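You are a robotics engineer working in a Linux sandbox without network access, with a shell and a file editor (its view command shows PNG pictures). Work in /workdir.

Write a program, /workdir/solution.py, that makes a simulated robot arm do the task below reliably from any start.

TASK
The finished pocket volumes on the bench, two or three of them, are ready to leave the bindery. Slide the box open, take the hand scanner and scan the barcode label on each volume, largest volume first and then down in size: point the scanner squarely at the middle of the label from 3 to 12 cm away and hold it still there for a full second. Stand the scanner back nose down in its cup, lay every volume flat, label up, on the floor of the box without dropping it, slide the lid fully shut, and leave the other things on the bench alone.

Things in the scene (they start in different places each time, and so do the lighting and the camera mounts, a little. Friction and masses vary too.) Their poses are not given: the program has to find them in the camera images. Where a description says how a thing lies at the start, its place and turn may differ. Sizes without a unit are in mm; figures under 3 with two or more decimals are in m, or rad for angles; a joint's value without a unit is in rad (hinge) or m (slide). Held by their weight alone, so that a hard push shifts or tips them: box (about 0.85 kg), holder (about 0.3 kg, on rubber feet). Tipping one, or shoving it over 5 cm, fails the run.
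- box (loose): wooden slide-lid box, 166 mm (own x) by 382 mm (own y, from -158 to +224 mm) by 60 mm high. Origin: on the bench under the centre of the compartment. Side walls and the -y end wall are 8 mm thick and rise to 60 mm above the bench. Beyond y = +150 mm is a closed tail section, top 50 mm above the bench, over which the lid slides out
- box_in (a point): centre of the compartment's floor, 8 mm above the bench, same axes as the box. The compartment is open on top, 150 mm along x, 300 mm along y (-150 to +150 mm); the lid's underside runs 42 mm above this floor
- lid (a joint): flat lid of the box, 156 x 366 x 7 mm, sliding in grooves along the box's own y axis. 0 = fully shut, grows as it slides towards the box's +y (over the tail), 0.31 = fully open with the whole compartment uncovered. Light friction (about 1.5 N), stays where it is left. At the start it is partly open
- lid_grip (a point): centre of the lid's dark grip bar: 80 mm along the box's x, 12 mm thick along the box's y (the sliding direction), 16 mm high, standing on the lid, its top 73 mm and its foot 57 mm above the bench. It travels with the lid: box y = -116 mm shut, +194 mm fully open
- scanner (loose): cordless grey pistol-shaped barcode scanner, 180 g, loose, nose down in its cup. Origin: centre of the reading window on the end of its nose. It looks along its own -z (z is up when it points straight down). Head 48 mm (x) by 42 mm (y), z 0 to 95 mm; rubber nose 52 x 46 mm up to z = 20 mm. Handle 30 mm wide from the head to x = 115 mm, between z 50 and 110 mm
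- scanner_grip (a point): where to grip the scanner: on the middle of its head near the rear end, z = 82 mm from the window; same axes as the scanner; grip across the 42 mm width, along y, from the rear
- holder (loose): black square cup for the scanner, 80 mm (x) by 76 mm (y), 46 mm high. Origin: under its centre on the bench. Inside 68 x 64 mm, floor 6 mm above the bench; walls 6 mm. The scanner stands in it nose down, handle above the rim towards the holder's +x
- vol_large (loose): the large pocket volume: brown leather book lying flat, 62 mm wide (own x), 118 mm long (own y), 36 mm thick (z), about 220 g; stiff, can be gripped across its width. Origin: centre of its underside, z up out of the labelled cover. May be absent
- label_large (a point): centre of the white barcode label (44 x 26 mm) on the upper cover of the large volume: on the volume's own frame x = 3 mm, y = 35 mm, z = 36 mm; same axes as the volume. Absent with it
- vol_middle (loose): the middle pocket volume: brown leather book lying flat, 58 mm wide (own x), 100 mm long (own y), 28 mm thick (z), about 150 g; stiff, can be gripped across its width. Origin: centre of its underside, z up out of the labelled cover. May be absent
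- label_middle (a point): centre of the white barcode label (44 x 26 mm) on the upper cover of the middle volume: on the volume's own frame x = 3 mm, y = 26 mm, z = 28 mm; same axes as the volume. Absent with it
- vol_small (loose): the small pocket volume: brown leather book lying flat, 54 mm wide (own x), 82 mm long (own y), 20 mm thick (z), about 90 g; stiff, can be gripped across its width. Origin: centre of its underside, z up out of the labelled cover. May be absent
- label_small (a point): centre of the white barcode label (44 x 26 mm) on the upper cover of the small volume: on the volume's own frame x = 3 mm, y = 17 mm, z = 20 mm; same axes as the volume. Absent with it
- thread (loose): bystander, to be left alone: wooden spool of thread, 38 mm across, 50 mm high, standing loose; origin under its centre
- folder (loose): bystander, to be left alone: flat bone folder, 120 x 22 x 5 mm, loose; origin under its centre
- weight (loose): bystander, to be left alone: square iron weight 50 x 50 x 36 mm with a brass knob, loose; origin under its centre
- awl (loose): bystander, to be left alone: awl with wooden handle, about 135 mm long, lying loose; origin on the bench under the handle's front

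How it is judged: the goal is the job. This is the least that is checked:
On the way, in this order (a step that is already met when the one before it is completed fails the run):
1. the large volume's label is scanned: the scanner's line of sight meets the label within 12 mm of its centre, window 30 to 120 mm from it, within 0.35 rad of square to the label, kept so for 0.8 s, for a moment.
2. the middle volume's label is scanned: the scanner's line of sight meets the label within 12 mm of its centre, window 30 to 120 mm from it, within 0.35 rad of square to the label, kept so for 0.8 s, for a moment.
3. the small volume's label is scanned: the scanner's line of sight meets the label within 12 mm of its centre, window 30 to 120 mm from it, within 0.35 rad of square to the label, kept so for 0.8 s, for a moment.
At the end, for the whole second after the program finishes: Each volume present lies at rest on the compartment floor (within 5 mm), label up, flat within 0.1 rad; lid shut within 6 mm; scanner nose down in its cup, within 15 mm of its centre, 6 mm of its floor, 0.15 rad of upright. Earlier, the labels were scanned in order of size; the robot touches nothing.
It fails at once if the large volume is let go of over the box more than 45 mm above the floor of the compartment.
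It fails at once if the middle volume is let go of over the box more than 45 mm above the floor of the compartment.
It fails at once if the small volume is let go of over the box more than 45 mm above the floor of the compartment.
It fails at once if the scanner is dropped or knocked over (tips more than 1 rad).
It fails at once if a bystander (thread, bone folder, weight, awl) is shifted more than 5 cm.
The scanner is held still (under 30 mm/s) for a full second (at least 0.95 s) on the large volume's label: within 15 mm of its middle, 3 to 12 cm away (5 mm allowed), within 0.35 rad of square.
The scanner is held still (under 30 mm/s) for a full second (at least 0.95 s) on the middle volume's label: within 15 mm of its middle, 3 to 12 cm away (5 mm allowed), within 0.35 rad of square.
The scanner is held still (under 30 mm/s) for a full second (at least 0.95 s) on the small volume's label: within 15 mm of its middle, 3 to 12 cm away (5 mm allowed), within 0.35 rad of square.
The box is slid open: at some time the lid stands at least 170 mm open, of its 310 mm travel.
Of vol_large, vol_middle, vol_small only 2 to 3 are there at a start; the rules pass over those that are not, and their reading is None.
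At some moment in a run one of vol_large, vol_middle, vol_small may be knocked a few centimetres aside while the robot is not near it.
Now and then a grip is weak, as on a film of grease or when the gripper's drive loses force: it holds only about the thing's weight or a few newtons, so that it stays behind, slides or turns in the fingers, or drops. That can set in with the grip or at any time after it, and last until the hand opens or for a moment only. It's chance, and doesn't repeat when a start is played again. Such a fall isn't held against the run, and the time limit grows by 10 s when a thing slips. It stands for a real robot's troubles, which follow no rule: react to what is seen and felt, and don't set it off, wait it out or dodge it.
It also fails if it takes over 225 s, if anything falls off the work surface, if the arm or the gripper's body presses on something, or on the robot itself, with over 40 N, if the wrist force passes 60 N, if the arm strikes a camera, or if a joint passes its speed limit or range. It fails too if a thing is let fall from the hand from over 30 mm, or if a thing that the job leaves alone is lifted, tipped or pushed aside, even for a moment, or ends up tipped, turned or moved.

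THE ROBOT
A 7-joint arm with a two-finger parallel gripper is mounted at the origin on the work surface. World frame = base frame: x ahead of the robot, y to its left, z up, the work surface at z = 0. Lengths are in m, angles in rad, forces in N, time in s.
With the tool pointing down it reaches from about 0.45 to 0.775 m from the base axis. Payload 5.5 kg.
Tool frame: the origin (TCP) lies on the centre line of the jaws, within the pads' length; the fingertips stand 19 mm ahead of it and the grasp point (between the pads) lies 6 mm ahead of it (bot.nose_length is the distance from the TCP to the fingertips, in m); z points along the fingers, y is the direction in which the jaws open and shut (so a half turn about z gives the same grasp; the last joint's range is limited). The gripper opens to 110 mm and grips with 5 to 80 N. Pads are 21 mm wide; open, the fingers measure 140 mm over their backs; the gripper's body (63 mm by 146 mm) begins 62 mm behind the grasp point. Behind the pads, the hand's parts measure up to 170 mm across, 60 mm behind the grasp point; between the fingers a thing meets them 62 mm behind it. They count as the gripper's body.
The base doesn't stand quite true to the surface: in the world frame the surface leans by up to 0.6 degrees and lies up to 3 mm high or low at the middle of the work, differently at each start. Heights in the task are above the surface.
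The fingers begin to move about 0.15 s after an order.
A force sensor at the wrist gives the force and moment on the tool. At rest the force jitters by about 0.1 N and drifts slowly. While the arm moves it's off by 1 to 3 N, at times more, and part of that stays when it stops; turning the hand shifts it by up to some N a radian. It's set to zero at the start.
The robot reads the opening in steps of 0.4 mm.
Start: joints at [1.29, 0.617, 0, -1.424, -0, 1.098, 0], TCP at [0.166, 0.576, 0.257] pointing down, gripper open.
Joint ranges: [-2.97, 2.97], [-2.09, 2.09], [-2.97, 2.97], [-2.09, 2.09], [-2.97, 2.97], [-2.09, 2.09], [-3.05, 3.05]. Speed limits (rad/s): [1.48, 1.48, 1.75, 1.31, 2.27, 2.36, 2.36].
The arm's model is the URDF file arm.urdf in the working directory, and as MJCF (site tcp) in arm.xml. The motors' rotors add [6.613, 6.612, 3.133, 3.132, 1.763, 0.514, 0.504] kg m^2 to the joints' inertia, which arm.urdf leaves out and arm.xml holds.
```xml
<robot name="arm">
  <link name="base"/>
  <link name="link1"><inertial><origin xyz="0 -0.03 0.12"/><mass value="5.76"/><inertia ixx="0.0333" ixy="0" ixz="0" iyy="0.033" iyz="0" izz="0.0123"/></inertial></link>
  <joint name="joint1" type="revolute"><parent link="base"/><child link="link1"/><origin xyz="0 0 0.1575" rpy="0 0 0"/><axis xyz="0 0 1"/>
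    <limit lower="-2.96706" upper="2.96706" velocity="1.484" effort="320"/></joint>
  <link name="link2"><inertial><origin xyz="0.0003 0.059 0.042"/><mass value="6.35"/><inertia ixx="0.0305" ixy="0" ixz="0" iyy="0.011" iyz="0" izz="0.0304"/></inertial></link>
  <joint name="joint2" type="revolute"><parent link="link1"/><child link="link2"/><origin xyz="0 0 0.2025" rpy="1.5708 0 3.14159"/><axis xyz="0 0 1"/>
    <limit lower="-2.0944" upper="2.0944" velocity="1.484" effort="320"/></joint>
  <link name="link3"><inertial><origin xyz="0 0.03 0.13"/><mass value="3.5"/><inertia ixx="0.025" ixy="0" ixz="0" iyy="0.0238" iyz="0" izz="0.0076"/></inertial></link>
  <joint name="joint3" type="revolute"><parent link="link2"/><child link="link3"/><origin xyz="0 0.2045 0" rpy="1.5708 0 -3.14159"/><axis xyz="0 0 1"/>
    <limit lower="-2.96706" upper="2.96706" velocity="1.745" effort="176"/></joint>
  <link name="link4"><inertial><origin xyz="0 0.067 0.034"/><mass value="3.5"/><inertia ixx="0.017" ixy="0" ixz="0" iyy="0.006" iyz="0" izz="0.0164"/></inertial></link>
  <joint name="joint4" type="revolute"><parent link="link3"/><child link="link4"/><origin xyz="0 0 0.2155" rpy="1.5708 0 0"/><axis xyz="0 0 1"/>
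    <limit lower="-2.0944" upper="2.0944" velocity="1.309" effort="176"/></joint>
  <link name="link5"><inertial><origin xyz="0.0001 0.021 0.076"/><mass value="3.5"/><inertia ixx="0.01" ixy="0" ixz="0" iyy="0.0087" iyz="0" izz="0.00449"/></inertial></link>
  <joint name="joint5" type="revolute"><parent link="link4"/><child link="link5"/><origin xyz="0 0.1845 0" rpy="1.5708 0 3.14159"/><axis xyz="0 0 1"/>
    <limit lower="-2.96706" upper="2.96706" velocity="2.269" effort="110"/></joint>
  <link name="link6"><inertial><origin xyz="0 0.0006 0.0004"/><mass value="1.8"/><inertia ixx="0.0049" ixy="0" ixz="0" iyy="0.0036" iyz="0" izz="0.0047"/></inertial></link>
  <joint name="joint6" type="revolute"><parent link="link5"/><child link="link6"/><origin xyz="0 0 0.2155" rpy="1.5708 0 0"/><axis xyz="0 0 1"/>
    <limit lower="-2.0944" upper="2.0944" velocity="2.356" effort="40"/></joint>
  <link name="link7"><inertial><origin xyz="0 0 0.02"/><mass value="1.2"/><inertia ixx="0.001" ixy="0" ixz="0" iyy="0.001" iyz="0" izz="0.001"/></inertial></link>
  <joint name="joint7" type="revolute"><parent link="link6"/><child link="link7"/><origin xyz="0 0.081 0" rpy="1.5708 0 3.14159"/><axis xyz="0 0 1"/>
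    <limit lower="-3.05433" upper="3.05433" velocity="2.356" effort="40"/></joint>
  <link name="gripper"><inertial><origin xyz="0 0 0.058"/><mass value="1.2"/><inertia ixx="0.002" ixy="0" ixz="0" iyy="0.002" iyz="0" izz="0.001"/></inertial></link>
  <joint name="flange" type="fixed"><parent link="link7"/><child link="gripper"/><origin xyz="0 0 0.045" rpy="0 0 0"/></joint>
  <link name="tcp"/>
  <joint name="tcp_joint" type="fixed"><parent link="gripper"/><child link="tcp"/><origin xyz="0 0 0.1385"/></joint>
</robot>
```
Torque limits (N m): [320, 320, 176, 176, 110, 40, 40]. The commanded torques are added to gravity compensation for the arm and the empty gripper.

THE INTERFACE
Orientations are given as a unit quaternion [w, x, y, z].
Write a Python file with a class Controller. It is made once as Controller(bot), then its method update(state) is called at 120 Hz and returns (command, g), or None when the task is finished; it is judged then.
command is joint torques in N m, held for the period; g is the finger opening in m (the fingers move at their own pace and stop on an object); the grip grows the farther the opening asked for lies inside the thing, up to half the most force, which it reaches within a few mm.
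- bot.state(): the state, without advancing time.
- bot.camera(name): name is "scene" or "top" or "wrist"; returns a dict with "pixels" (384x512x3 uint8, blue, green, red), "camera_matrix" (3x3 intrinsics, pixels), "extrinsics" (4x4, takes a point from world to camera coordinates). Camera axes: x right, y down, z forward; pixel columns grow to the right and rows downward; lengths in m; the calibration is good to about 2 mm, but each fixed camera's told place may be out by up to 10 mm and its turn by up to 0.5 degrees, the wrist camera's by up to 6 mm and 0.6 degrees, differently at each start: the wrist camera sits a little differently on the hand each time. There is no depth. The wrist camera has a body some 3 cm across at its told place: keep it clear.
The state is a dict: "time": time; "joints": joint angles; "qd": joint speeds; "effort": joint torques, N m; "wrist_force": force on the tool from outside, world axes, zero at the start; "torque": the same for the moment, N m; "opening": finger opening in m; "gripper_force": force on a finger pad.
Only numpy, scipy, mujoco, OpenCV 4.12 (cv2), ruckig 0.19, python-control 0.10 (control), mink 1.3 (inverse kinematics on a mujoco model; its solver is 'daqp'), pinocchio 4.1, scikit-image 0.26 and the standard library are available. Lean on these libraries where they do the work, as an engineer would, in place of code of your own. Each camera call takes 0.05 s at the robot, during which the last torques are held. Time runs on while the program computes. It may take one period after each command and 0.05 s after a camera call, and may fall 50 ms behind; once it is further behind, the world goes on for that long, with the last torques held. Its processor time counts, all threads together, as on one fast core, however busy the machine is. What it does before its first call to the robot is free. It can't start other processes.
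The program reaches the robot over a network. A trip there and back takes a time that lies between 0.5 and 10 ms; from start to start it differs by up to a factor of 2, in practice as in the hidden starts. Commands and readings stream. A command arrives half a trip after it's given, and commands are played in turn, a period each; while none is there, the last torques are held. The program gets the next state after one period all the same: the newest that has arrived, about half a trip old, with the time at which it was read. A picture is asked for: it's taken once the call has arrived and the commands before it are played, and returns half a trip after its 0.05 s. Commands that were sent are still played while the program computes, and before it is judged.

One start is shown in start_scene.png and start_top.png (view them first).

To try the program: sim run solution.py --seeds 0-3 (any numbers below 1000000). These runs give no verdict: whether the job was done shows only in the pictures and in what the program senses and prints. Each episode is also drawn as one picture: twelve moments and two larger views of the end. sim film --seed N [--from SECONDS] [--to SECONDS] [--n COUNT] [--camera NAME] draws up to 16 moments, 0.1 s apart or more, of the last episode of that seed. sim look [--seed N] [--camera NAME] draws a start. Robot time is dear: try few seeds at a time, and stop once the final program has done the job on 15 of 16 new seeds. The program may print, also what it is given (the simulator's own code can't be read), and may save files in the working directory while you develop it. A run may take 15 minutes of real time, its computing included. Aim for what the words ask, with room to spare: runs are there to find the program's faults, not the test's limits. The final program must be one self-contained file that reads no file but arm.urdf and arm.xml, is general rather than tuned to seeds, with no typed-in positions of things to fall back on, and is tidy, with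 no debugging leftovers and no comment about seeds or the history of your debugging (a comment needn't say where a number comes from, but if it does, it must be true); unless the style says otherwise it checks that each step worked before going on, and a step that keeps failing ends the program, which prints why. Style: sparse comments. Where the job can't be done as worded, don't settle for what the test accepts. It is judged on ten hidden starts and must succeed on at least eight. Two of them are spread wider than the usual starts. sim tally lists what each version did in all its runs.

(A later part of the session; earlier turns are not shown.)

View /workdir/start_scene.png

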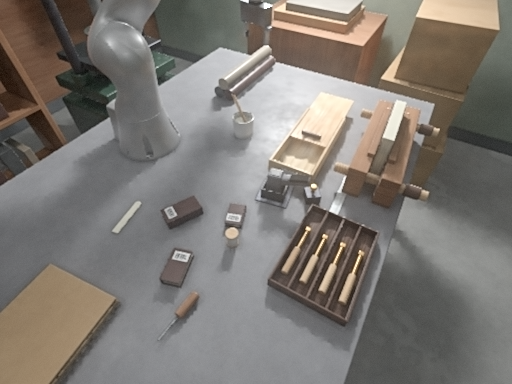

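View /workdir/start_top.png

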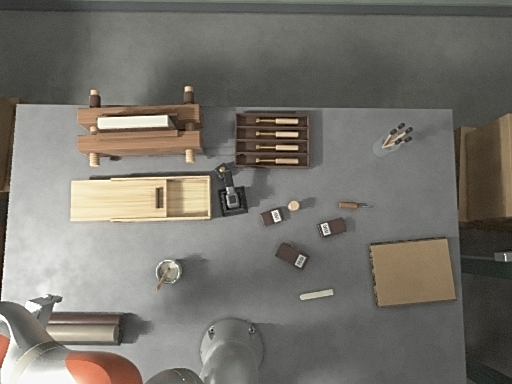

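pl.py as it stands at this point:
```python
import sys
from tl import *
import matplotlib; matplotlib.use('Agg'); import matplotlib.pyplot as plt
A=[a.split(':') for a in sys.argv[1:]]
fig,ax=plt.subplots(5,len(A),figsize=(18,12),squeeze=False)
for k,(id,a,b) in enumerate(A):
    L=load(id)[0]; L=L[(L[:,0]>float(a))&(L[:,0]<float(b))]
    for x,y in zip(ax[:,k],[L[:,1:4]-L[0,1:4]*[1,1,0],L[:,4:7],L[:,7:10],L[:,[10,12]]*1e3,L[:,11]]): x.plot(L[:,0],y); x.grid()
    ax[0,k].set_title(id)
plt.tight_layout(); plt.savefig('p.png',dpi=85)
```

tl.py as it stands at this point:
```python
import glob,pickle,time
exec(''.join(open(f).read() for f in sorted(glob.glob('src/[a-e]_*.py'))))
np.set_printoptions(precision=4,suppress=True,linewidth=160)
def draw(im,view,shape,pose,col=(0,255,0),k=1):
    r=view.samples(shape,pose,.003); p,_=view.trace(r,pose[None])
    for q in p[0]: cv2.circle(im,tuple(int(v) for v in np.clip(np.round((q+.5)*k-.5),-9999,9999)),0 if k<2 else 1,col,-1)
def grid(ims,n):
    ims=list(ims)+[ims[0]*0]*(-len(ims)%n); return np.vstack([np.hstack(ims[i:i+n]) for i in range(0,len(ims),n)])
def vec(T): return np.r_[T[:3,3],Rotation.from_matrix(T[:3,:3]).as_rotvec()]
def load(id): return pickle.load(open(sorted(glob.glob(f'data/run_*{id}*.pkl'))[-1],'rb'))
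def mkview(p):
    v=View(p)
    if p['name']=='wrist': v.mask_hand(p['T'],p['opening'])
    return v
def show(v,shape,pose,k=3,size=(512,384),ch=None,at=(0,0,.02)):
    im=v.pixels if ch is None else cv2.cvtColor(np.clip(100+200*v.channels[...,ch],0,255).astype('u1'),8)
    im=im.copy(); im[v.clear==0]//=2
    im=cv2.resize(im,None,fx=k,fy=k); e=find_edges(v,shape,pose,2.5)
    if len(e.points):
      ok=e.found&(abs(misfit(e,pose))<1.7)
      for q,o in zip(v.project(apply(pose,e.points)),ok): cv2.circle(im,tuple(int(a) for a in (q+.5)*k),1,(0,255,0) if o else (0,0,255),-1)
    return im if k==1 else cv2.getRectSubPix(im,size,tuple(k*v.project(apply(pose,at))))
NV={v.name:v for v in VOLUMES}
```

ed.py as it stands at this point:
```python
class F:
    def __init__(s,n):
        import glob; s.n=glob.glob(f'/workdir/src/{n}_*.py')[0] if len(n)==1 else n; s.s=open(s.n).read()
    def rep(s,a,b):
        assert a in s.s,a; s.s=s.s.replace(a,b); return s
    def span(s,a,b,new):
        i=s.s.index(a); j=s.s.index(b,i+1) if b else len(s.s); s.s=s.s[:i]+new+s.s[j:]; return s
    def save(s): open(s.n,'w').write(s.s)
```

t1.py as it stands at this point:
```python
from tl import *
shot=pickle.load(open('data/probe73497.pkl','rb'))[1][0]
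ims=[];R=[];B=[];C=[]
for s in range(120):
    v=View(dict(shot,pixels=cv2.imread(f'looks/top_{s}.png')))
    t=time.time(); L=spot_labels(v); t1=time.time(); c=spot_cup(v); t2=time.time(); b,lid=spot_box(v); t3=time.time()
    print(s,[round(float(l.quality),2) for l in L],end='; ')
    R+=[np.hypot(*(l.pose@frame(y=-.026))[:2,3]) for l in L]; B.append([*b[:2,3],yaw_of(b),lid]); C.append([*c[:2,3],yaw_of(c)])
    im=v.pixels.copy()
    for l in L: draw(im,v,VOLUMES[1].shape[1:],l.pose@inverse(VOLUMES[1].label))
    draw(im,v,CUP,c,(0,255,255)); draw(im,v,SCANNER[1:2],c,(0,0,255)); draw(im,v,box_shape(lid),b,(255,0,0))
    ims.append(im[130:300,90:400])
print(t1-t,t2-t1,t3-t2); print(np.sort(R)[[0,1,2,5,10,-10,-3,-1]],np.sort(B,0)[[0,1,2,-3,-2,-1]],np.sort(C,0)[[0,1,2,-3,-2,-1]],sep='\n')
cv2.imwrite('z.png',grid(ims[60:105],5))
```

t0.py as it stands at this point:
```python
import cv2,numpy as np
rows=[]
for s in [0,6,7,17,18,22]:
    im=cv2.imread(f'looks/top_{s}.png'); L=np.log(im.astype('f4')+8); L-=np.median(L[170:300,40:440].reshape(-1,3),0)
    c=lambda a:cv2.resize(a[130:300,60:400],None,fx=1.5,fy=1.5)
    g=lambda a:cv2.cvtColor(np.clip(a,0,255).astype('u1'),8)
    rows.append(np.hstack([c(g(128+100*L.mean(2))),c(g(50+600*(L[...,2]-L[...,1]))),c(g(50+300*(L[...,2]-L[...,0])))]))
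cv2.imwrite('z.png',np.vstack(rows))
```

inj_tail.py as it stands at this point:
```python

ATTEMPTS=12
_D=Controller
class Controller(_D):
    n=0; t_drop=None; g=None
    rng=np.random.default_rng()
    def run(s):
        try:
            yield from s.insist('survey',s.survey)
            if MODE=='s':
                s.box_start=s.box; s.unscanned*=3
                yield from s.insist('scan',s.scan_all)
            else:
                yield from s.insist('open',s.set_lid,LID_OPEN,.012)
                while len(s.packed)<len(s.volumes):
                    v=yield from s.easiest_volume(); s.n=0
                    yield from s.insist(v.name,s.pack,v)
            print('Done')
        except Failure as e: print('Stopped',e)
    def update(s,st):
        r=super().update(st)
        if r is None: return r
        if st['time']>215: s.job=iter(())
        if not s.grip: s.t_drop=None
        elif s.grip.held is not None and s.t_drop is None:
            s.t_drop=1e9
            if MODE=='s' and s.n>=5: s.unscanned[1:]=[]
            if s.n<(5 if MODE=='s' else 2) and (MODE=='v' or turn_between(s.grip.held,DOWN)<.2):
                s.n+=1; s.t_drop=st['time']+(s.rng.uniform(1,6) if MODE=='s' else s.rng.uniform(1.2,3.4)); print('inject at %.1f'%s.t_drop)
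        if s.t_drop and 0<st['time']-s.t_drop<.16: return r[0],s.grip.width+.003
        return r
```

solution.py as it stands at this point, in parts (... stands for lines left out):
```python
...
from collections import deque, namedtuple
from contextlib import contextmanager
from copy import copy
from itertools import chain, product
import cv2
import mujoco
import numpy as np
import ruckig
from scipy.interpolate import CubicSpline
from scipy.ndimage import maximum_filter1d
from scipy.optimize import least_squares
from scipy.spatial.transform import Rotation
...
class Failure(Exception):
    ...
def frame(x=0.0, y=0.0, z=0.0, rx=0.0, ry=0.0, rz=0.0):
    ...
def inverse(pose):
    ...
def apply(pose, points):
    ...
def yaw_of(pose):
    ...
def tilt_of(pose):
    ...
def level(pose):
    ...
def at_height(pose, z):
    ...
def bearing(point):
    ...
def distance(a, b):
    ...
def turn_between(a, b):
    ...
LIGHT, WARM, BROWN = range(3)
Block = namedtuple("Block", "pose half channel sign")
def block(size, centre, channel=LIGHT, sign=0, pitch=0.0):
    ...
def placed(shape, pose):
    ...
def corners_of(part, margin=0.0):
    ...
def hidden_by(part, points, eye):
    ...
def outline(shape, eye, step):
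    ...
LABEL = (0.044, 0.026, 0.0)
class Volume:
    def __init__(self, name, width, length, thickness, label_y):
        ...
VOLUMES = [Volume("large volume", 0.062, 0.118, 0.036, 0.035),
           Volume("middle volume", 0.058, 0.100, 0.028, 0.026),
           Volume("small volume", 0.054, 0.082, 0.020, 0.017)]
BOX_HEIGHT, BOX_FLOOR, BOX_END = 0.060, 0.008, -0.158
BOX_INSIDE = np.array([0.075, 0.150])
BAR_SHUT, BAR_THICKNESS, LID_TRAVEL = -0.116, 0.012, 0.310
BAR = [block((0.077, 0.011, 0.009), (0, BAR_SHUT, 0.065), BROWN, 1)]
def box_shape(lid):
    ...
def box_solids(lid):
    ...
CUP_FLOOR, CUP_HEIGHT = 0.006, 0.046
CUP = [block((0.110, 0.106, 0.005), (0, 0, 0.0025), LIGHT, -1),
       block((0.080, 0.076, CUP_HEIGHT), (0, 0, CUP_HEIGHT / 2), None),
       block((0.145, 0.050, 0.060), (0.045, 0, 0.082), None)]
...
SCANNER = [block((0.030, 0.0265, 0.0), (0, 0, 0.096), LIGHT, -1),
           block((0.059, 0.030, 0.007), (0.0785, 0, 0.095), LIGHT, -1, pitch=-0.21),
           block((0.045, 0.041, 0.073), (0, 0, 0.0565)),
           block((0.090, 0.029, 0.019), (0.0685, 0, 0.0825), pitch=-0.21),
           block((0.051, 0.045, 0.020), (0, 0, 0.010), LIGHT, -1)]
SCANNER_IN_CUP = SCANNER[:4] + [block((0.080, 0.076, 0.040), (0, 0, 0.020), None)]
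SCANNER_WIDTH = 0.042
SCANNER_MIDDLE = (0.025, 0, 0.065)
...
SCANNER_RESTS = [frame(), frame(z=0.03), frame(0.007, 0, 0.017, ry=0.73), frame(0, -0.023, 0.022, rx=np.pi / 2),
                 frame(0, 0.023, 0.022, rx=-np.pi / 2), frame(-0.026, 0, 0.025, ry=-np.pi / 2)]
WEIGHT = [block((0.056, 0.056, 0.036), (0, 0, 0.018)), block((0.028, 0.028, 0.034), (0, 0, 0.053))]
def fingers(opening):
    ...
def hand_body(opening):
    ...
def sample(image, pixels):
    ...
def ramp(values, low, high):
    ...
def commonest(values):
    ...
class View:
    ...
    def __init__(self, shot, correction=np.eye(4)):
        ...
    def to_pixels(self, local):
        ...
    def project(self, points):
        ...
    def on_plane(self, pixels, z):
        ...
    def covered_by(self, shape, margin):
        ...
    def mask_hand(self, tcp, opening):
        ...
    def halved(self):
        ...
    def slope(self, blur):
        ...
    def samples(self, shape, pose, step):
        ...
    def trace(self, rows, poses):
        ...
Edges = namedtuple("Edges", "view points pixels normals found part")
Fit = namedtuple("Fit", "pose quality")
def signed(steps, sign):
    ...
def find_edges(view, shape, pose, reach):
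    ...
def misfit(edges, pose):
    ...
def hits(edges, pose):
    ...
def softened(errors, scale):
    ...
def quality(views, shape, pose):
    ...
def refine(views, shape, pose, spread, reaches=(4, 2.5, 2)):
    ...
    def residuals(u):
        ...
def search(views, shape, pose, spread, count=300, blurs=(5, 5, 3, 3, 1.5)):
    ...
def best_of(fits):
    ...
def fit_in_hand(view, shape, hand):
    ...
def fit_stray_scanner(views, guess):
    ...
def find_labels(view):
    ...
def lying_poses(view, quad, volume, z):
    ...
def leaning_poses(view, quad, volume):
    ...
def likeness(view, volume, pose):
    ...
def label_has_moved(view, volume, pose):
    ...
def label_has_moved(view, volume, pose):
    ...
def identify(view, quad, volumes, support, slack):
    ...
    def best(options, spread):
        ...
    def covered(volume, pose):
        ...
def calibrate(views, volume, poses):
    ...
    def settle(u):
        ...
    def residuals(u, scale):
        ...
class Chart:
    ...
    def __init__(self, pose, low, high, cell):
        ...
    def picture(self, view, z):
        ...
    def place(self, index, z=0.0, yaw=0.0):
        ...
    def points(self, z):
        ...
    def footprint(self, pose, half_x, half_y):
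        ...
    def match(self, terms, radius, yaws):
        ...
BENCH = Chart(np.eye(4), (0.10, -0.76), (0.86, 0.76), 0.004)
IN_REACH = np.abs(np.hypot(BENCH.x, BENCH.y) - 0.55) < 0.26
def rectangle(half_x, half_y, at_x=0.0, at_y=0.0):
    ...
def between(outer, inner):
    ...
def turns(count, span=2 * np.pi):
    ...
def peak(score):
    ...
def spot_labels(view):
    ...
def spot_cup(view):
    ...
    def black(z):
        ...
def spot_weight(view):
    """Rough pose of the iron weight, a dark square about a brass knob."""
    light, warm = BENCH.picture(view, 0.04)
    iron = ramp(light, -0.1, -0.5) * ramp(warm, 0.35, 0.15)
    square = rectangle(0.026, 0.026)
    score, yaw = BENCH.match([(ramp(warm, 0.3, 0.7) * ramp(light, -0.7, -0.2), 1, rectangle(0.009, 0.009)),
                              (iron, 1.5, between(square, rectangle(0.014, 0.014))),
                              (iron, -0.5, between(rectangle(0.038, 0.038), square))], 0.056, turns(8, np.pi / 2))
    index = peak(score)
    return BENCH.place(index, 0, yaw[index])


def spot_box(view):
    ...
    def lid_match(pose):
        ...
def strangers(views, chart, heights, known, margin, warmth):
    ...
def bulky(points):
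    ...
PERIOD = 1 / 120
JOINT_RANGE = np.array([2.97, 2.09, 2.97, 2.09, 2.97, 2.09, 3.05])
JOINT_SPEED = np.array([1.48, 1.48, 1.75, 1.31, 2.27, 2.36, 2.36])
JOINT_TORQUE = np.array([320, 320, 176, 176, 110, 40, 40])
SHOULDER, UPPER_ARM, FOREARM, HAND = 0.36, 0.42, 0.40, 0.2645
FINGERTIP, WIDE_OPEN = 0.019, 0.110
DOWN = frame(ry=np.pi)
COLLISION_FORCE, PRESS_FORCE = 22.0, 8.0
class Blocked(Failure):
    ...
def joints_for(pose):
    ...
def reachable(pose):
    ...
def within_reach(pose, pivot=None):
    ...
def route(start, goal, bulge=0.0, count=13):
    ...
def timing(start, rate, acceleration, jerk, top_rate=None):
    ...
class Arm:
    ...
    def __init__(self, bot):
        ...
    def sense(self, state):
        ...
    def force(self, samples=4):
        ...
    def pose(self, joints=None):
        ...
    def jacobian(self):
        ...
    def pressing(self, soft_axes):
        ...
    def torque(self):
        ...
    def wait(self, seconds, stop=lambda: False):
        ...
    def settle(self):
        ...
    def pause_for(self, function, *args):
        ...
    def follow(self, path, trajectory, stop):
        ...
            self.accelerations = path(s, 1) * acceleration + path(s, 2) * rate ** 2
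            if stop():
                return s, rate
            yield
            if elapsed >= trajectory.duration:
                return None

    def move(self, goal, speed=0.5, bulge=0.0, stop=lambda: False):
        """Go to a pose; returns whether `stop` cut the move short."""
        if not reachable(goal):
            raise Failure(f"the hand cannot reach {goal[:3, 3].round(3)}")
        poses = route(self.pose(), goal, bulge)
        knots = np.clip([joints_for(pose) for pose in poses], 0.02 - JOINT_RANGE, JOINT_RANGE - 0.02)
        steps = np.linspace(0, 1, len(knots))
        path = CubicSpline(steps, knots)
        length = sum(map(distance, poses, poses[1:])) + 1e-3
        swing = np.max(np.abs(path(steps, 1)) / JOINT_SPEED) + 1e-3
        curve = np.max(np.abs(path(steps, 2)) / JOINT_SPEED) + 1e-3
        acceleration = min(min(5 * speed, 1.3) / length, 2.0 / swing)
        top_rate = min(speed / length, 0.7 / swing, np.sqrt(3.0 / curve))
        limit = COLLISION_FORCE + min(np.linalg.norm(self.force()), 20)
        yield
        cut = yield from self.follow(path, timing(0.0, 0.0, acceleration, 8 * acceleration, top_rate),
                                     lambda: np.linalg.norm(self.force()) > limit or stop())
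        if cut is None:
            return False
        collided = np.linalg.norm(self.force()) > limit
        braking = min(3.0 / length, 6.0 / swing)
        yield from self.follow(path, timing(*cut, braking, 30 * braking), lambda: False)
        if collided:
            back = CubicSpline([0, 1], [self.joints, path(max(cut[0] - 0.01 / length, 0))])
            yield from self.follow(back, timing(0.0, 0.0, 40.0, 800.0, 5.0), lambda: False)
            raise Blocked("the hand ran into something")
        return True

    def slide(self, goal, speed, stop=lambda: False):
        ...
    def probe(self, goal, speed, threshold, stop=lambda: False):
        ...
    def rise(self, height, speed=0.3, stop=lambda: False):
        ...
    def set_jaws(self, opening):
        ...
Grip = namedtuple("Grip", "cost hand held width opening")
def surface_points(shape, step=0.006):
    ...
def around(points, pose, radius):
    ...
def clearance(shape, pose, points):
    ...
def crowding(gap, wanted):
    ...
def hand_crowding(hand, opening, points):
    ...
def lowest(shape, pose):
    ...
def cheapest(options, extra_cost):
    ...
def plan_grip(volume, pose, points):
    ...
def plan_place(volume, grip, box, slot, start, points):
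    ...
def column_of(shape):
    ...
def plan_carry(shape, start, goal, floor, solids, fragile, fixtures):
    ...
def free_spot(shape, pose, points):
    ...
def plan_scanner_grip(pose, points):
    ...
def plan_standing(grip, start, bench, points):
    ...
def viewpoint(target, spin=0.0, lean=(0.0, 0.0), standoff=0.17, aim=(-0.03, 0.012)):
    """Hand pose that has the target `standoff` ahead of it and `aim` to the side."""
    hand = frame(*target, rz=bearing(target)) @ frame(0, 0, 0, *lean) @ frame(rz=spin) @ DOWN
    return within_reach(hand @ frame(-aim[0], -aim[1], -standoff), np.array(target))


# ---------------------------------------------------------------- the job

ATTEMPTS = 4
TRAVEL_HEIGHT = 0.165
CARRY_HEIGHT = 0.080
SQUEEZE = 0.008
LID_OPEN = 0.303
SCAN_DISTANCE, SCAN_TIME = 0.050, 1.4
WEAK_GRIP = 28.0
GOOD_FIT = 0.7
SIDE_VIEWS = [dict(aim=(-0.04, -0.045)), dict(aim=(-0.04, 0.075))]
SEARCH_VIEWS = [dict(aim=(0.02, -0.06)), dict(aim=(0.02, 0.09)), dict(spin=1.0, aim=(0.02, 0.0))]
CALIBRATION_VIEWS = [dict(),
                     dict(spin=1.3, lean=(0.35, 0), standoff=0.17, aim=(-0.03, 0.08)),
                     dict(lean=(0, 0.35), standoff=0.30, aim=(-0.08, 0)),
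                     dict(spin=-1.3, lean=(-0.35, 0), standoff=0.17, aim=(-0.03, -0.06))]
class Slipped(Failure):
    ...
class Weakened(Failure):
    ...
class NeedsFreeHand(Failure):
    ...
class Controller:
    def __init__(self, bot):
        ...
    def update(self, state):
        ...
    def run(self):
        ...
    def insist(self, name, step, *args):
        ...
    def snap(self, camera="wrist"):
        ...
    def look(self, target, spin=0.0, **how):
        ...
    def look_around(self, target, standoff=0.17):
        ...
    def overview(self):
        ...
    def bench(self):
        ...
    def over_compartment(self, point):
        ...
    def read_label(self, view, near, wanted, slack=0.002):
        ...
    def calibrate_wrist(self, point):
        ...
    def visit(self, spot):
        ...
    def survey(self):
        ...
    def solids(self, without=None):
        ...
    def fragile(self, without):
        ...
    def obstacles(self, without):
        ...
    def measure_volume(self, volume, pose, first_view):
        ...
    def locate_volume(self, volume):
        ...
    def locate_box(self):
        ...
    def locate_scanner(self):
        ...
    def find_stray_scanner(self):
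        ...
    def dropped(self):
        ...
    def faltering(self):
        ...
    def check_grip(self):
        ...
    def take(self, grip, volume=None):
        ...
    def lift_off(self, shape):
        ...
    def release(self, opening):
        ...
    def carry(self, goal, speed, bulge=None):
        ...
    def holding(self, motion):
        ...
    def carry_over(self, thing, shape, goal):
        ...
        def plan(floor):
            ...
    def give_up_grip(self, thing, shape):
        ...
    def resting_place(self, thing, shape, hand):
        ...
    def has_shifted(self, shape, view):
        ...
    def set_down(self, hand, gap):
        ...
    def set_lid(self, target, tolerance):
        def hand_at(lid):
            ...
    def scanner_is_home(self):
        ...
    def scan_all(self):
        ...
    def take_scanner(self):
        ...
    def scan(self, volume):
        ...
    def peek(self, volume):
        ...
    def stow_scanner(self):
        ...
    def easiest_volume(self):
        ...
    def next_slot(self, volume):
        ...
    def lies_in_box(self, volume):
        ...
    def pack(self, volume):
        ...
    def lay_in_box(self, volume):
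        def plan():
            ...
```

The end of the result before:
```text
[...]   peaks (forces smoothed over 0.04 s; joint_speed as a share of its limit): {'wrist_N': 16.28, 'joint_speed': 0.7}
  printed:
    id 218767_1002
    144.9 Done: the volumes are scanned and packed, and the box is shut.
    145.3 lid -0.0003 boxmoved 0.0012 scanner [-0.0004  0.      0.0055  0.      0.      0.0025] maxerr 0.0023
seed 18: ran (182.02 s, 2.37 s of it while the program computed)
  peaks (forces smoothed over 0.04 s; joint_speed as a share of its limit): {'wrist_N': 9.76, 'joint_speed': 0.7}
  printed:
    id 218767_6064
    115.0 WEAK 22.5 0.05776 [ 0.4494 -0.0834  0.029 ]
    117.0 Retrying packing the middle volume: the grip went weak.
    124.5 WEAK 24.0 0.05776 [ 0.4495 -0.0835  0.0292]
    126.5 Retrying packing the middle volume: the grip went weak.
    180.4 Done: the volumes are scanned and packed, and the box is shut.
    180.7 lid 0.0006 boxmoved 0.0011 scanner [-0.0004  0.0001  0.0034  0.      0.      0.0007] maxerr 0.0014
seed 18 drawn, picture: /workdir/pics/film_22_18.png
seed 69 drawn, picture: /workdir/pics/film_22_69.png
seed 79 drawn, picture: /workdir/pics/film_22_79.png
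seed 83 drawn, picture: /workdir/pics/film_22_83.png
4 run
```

```bash
cd /workdir; awk '{printf "%s %s; ",$1,$2}' data/run_218767_6064.txt; python pl.py 6064:78:104 6064:38:60; cat > t13.py <<'EOF'
from tl import *
shot=pickle.load(open('data/probe73497.pkl','rb'))[1][0]; ims=[]
for s in range(120):
    v=View(dict(shot,pixels=cv2.imread(f'looks/top_{s}.png'))); w=spot_weight(v); im=cv2.resize(v.pixels,None,fx=3,fy=3); draw(im,v,WEIGHT[:1],w,k=3)
    im=cv2.getRectSubPix(im,(100,100),tuple(3*v.project(apply(w,(0,0,.03))))); cv2.putText(im,str(s),(2,12),0,.4,(0,0,255)); ims.append(im)
cv2.imwrite('z.png',grid(ims,15))
EOF
python t13.py
```

View /workdir/z.png

View /workdir/p.png

```text
0.2 snap; 3.9 snap; 3.9 identify; 6.2 snap; 6.2 identify; 8.6 snap; 8.6 identify; 11.1 snap; 11.1 identify; 11.2 calibrate; 13.5 snap; 13.5 identify; 14.9 snap; 17.1 snap; 17.1 identify; 18.1 snap; 18.1 identify; 19.5 snap; 21.8 snap; 21.8 identify; 23.1 snap; 26.1 snap; 27.5 snap; 27.5 search; 27.8 search; 37.3 snap; 39.4 snap; 39.4 search; 39.6 search; 41.8 snap; 43.0 snap; 43.0 search; 43.1 search; 43.2 plan_scanner_grip; 47.2 snap; 47.2 fit_in_hand; 47.5 plan_carry; 51.7 snap; 51.7 fit_in_hand; 52.1 identify; 52.1 plan_carry; 54.7 plan_carry; 56.2 snap; 56.2 fit_in_hand; 56.8 identify; 57.1 plan_carry; 59.5 snap; 59.5 fit_in_hand; 59.9 identify; 59.9 plan_carry; 62.4 plan_carry; 63.6 snap; 63.6 fit_in_hand; 64.0 identify; 64.0 plan_carry; 68.9 snap; 68.9 fit_in_hand; 69.0 identify; 69.0 plan_carry; 71.8 plan_carry; 73.5 snap; 73.5 fit_in_hand; 73.6 identify; 73.7 plan_carry; 78.0 snap; 78.0 fit_in_hand; 80.7 release; 83.5 snap; 84.8 snap; 84.8 search; 85.0 search; 85.2 plan_grip; 86.9 snap; 87.0 identify; 88.3 snap; 88.6 plan_grip; 90.8 snap; 93.6 snap; 93.6 fit_in_hand; 93.7 plan_place; 93.7 plan_carry; 99.3 snap; 99.3 fit_in_hand; 101.7 release; 105.5 snap; 105.5 identify; 106.8 snap; 107.0 plan_grip; 109.4 snap; 109.4 identify; 110.7 snap; 111.0 plan_grip; 112.9 snap; 115.0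 WEAK; 115.7 release; 117.0 Retrying; 118.5 snap; 118.5 identify; 119.8 snap; 120.1 plan_grip; 122.4 snap; 124.5 WEAK; 125.2 release; 126.5 Retrying; 128.1 snap; 128.1 identify; 129.3 snap; 129.6 plan_grip; 131.7 snap; 134.5 snap; 134.5 fit_in_hand; 134.6 plan_place; 134.6 plan_carry; 137.9 snap; 138.0 fit_in_hand; 140.3 release; 142.6 snap; 142.6 identify; 144.0 snap; 144.3 plan_grip; 146.4 snap; 146.4 identify; 147.6 snap; 148.0 plan_grip; 150.6 snap; 153.5 snap; 153.5 fit_in_hand; 153.6 plan_place; 153.7 plan_carry; 158.2 snap; 158.3 fit_in_hand; 160.6 release; 163.1 snap; 163.1 identify; 164.4 snap; 165.7 snap; 167.8 snap; 167.8 search; 168.1 search; 178.7 snap; 180.1 snap; 180.1 search; 180.3 search; 180.4 Done:; 180.7 lid; 180.7 large; 180.7 middle; 180.7 small;
```

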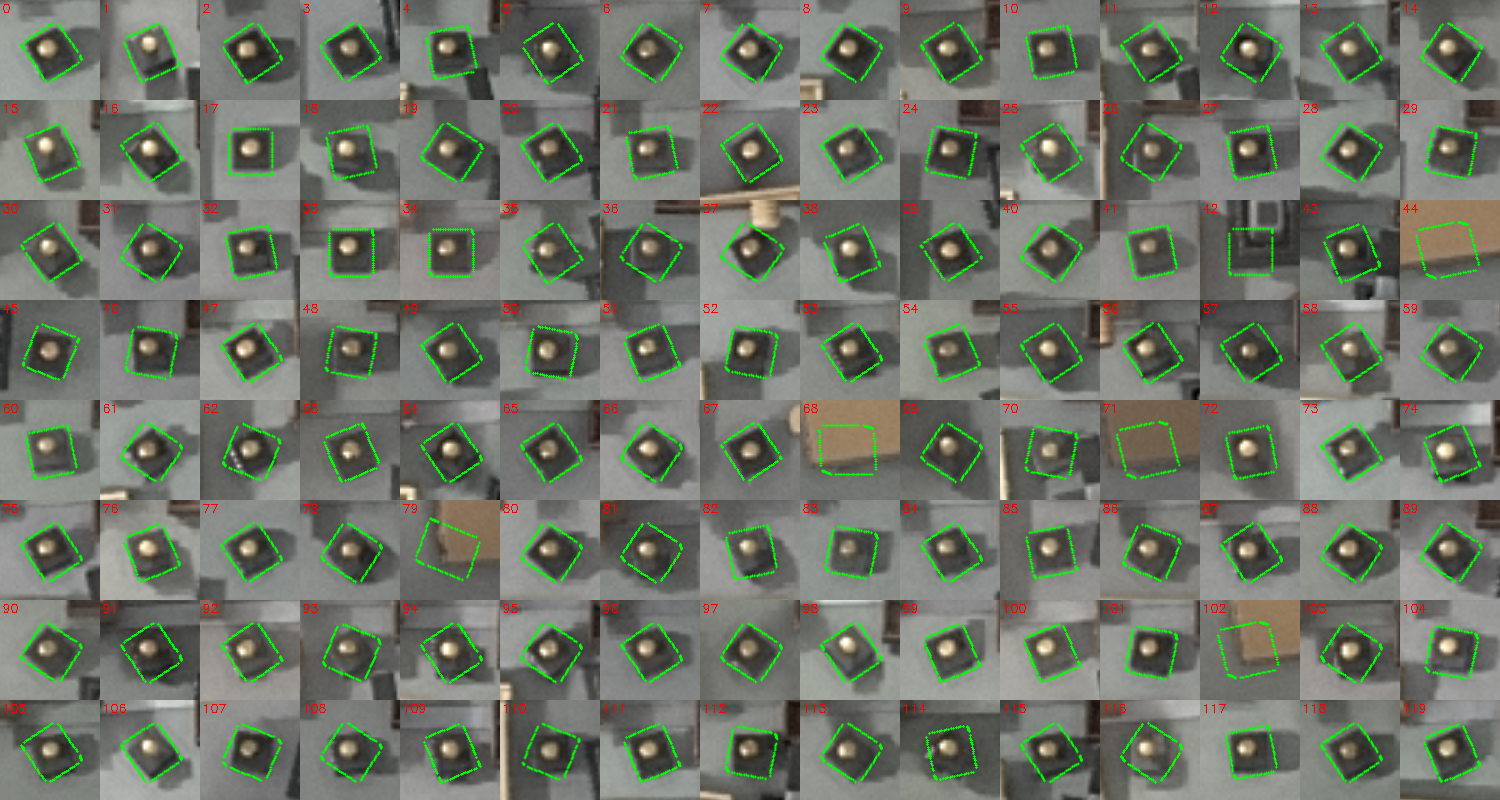

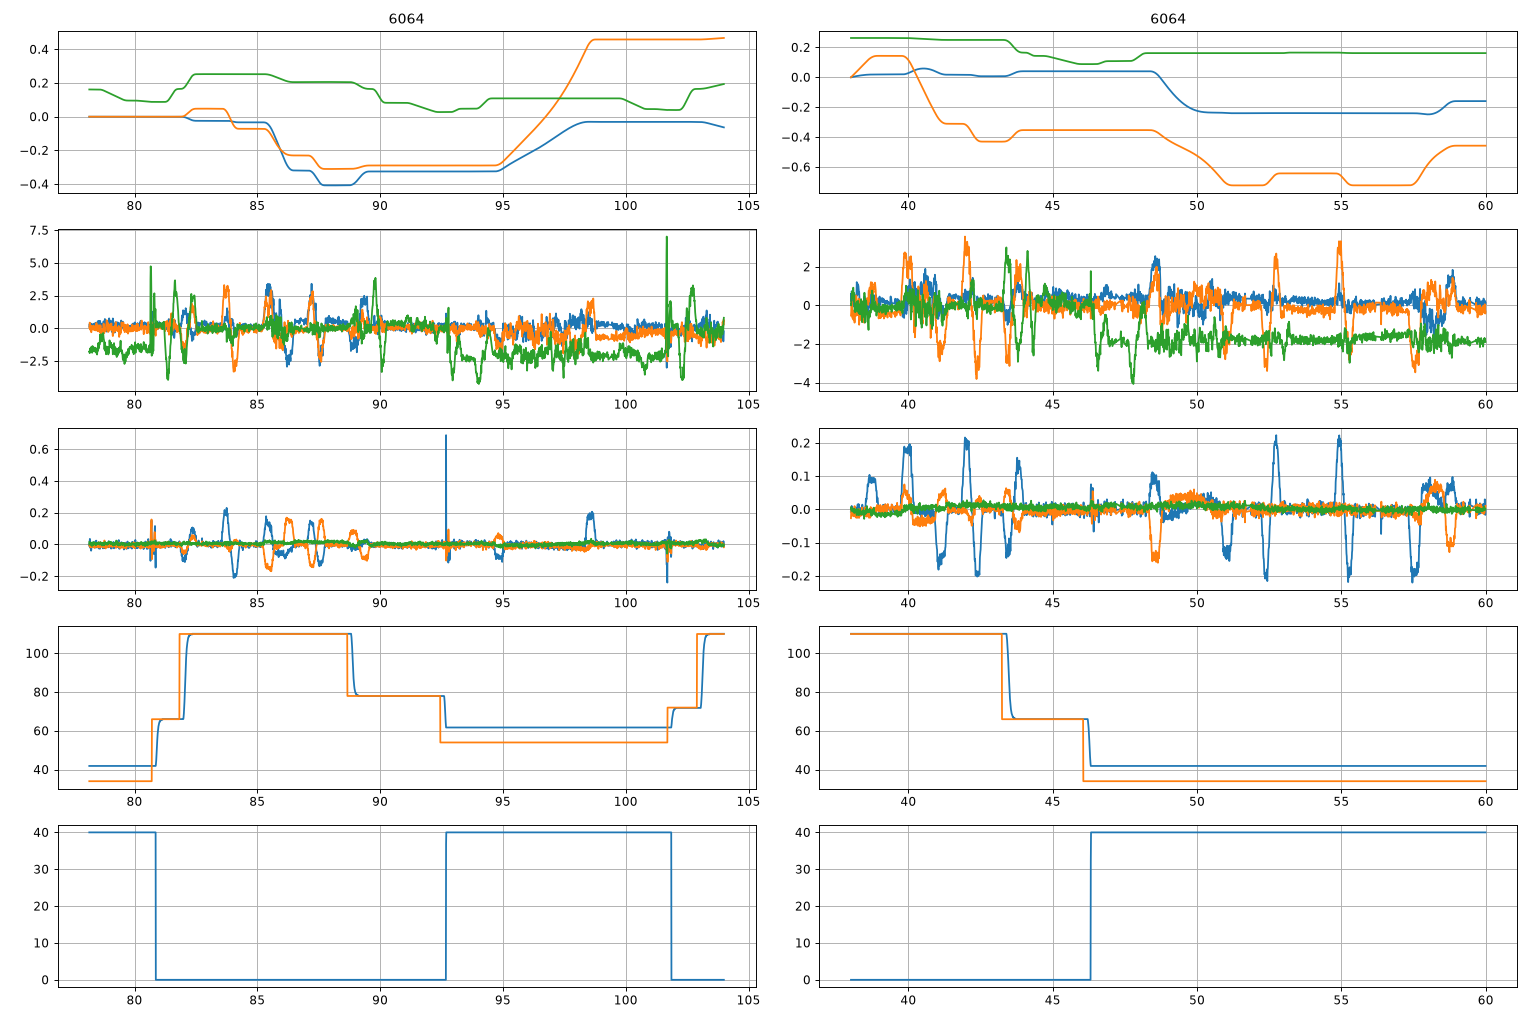

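```bash
cd /workdir; python - <<'EOF'
from ed import F
F('c').rep("    square = rectangle(0.026, 0.026)\n",'''    brass = (ramp(cv2.morphologyEx(warm, cv2.MORPH_TOPHAT, np.ones((9, 9))), 0.15, 0.45)
             * ramp(cv2.morphologyEx(light, cv2.MORPH_TOPHAT, np.ones((7, 7))), 0.1, 0.5))
    square = rectangle(0.026, 0.026)
''').rep("(ramp(warm, 0.3, 0.7) * ramp(light, -0.7, -0.2), 1, rect","(brass, 1.5, rect").rep("(iron, 1.5, between(square, rectangle(0.014, 0.014)))","(iron - ramp(warm, 0.3, 0.6), 1, between(square, rectangle(0.015, 0.015)))").save()
F('d').rep("speed=0.5, bulge","speed=0.6, bulge").rep("min(5 * speed, 1.3)","min(5 * speed, 0.8 + 1.6 * speed)").rep("2.0 / swing)","2.4 / swing)").save()
F('f').rep("ATTEMPTS = 4","ATTEMPTS = 6").save()
F('inj_tail.py').rep("        r=super().update(st)\n","        if FAKE and s.t_drop and st['time']>s.t_drop and s.grip: st=dict(st,gripper_force=min(10,st['gripper_force']))\n        r=super().update(st)\n").rep("if s.t_drop and 0<","if not FAKE and s.t_drop and 0<").rep("s.rng.uniform(1,6)","s.rng.uniform(2,7.5)").rep("uniform(1.2,3.4)","uniform(2.2,4.6)").save()
EOF
cat > build.sh <<'EOF'
cat src/[a-f]_*.py > solution.py; cat solution.py dev_tail.py > dev.py
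for m in s v; do for k in 0 1; do (cat dev.py; echo "MODE='$m';FAKE=$k"; cat inj_tail.py) > inj_$m$k.py; done; done
EOF
sh build.sh; python t13.py; sim run inj_s1.py --seeds 11; sim run inj_v1.py --seeds 12; sim run inj_s0.py --seeds 14
```

View /workdir/z.png

```text
seed 11: ran (114.98 s, 1.92 s of it while the program computed)
  peaks (forces smoothed over 0.04 s; joint_speed as a share of its limit): {'wrist_N': 18.1, 'joint_speed': 0.7}
  printed:
    id 219070_5790
    23.6 inject at 26.7
    26.7 WEAK 10 0.041876 [ 0.5283 -0.3129  0.1573]
    30.1 Retrying scan: the grip went weak.
    38.5 inject at 41.6
    41.6 WEAK 10 0.041876 [ 0.5012 -0.3717  0.1573]
    45.1 Retrying scan: the grip went weak.
    53.9 inject at 58.5
    55.8 WEAK 23.5 0.041876 [ 0.5622 -0.3261  0.1573]
    58.5 WEAK 10 0.041876 [ 0.5007 -0.3727  0.1653]
    61.9 Retrying scan: the grip went weak.
    70.4 inject at 77.0
    71.5 WEAK 23.3 0.041876 [ 0.572  -0.3208  0.1019]
    73.8 Retrying scan: the grip went weak.
    82.5 inject at 86.0
    86.0 WEAK 10 0.041876 [ 0.4909 -0.3208  0.1574]
    89.5 Retrying scan: the grip went weak.
    113.7 Done
    113.7 lid 0.1140 boxmoved 0.0000 scanner [-0.0002  0.0003  0.0057  0.      0.      0.0047] maxerr 0.0013
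seed 11 drawn, picture: /workdir/pics/film_23_11.png
1 run
seed 12: ran (148.58 s, 1.35 s of it while the program computed)
  peaks (forces smoothed over 0.04 s; joint_speed as a share of its limit): {'wrist_N': 15.77, 'joint_speed': 0.7}
  printed:
    id 219151_4493
    13.9 Retrying survey: two views of the large volume disagree.
    51.9 inject at 54.6
    54.6 WEAK 10 0.061731 [ 0.5851 -0.1303  0.1531]
    58.6 Retrying large volume: the grip went weak.
    67.8 inject at 71.4
    71.4 WEAK 10 0.061731 [0.4879 0.2251 0.1098]
    75.0 Retrying large volume: the grip went weak.
    86.2 inject at 90.0
    90.0 WEAK 10 0.05776 [0.5059 0.0892 0.1098]
    93.7 Retrying middle volume: the grip went weak.
    101.3 inject at 105.2
    105.2 WEAK 10 0.05776 [0.4674 0.2588 0.0986]
    121.1 inject at 124.5
    124.5 WEAK 10 0.053789 [0.4819 0.0286 0.1098]
    128.0 Retrying small volume: the grip went weak.
    136.8 inject at 140.9
    140.9 WEAK 10 0.053789 [0.4606 0.1716 0.0733]
    147.3 Done
    147.3 lid 0.3032 boxmoved 0.0008 scanner [0.    0.    0.006 0.    0.    0.   ] maxerr 0.0013
seed 12 drawn, picture: /workdir/pics/film_24_12.png
1 run
seed 14: ran (158.25 s, 11.85 s of it while the program computed)
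  peaks (forces smoothed over 0.04 s; joint_speed as a share of its limit): {'wrist_N': 17.34, 'joint_speed': 0.7}
  printed:
    id 219260_514
    26.4 inject at 31.0
    31.2 WEAK 0.0 0.042237 [ 0.4953 -0.1215  0.164 ]
    32.1 Retrying scan: the grip went weak.
    41.3 Retrying scan: the fingers met something on the way down.
    52.3 Retrying scan: the fingers met something on the way down.
    62.0 Retrying scan: the fingers met something on the way down.
    74.5 Retrying scan: the fingers met something on the way down.
    86.1 Retrying scan: the fingers met something on the way down.
    98.7 Retrying scan: the fingers met something on the way down.
    110.0 Retrying scan: the fingers met something on the way down.
    123.0 Retrying scan: the fingers met something on the way down.
    134.6 Retrying scan: the fingers met something on the way down.
    147.2 Retrying scan: the fingers met something on the way down.
    156.9 Stopped scan failed 12 times, lastly because the fingers met something on the way down
    156.9 lid 0.1280 boxmoved 0.0000 scanner [-0.1116 -0.1001  0.0224  1.4486  0.6828  0.7044] maxerr 0.0018
seed 14 drawn, picture: /workdir/pics/film_25_14.png
1 run
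```

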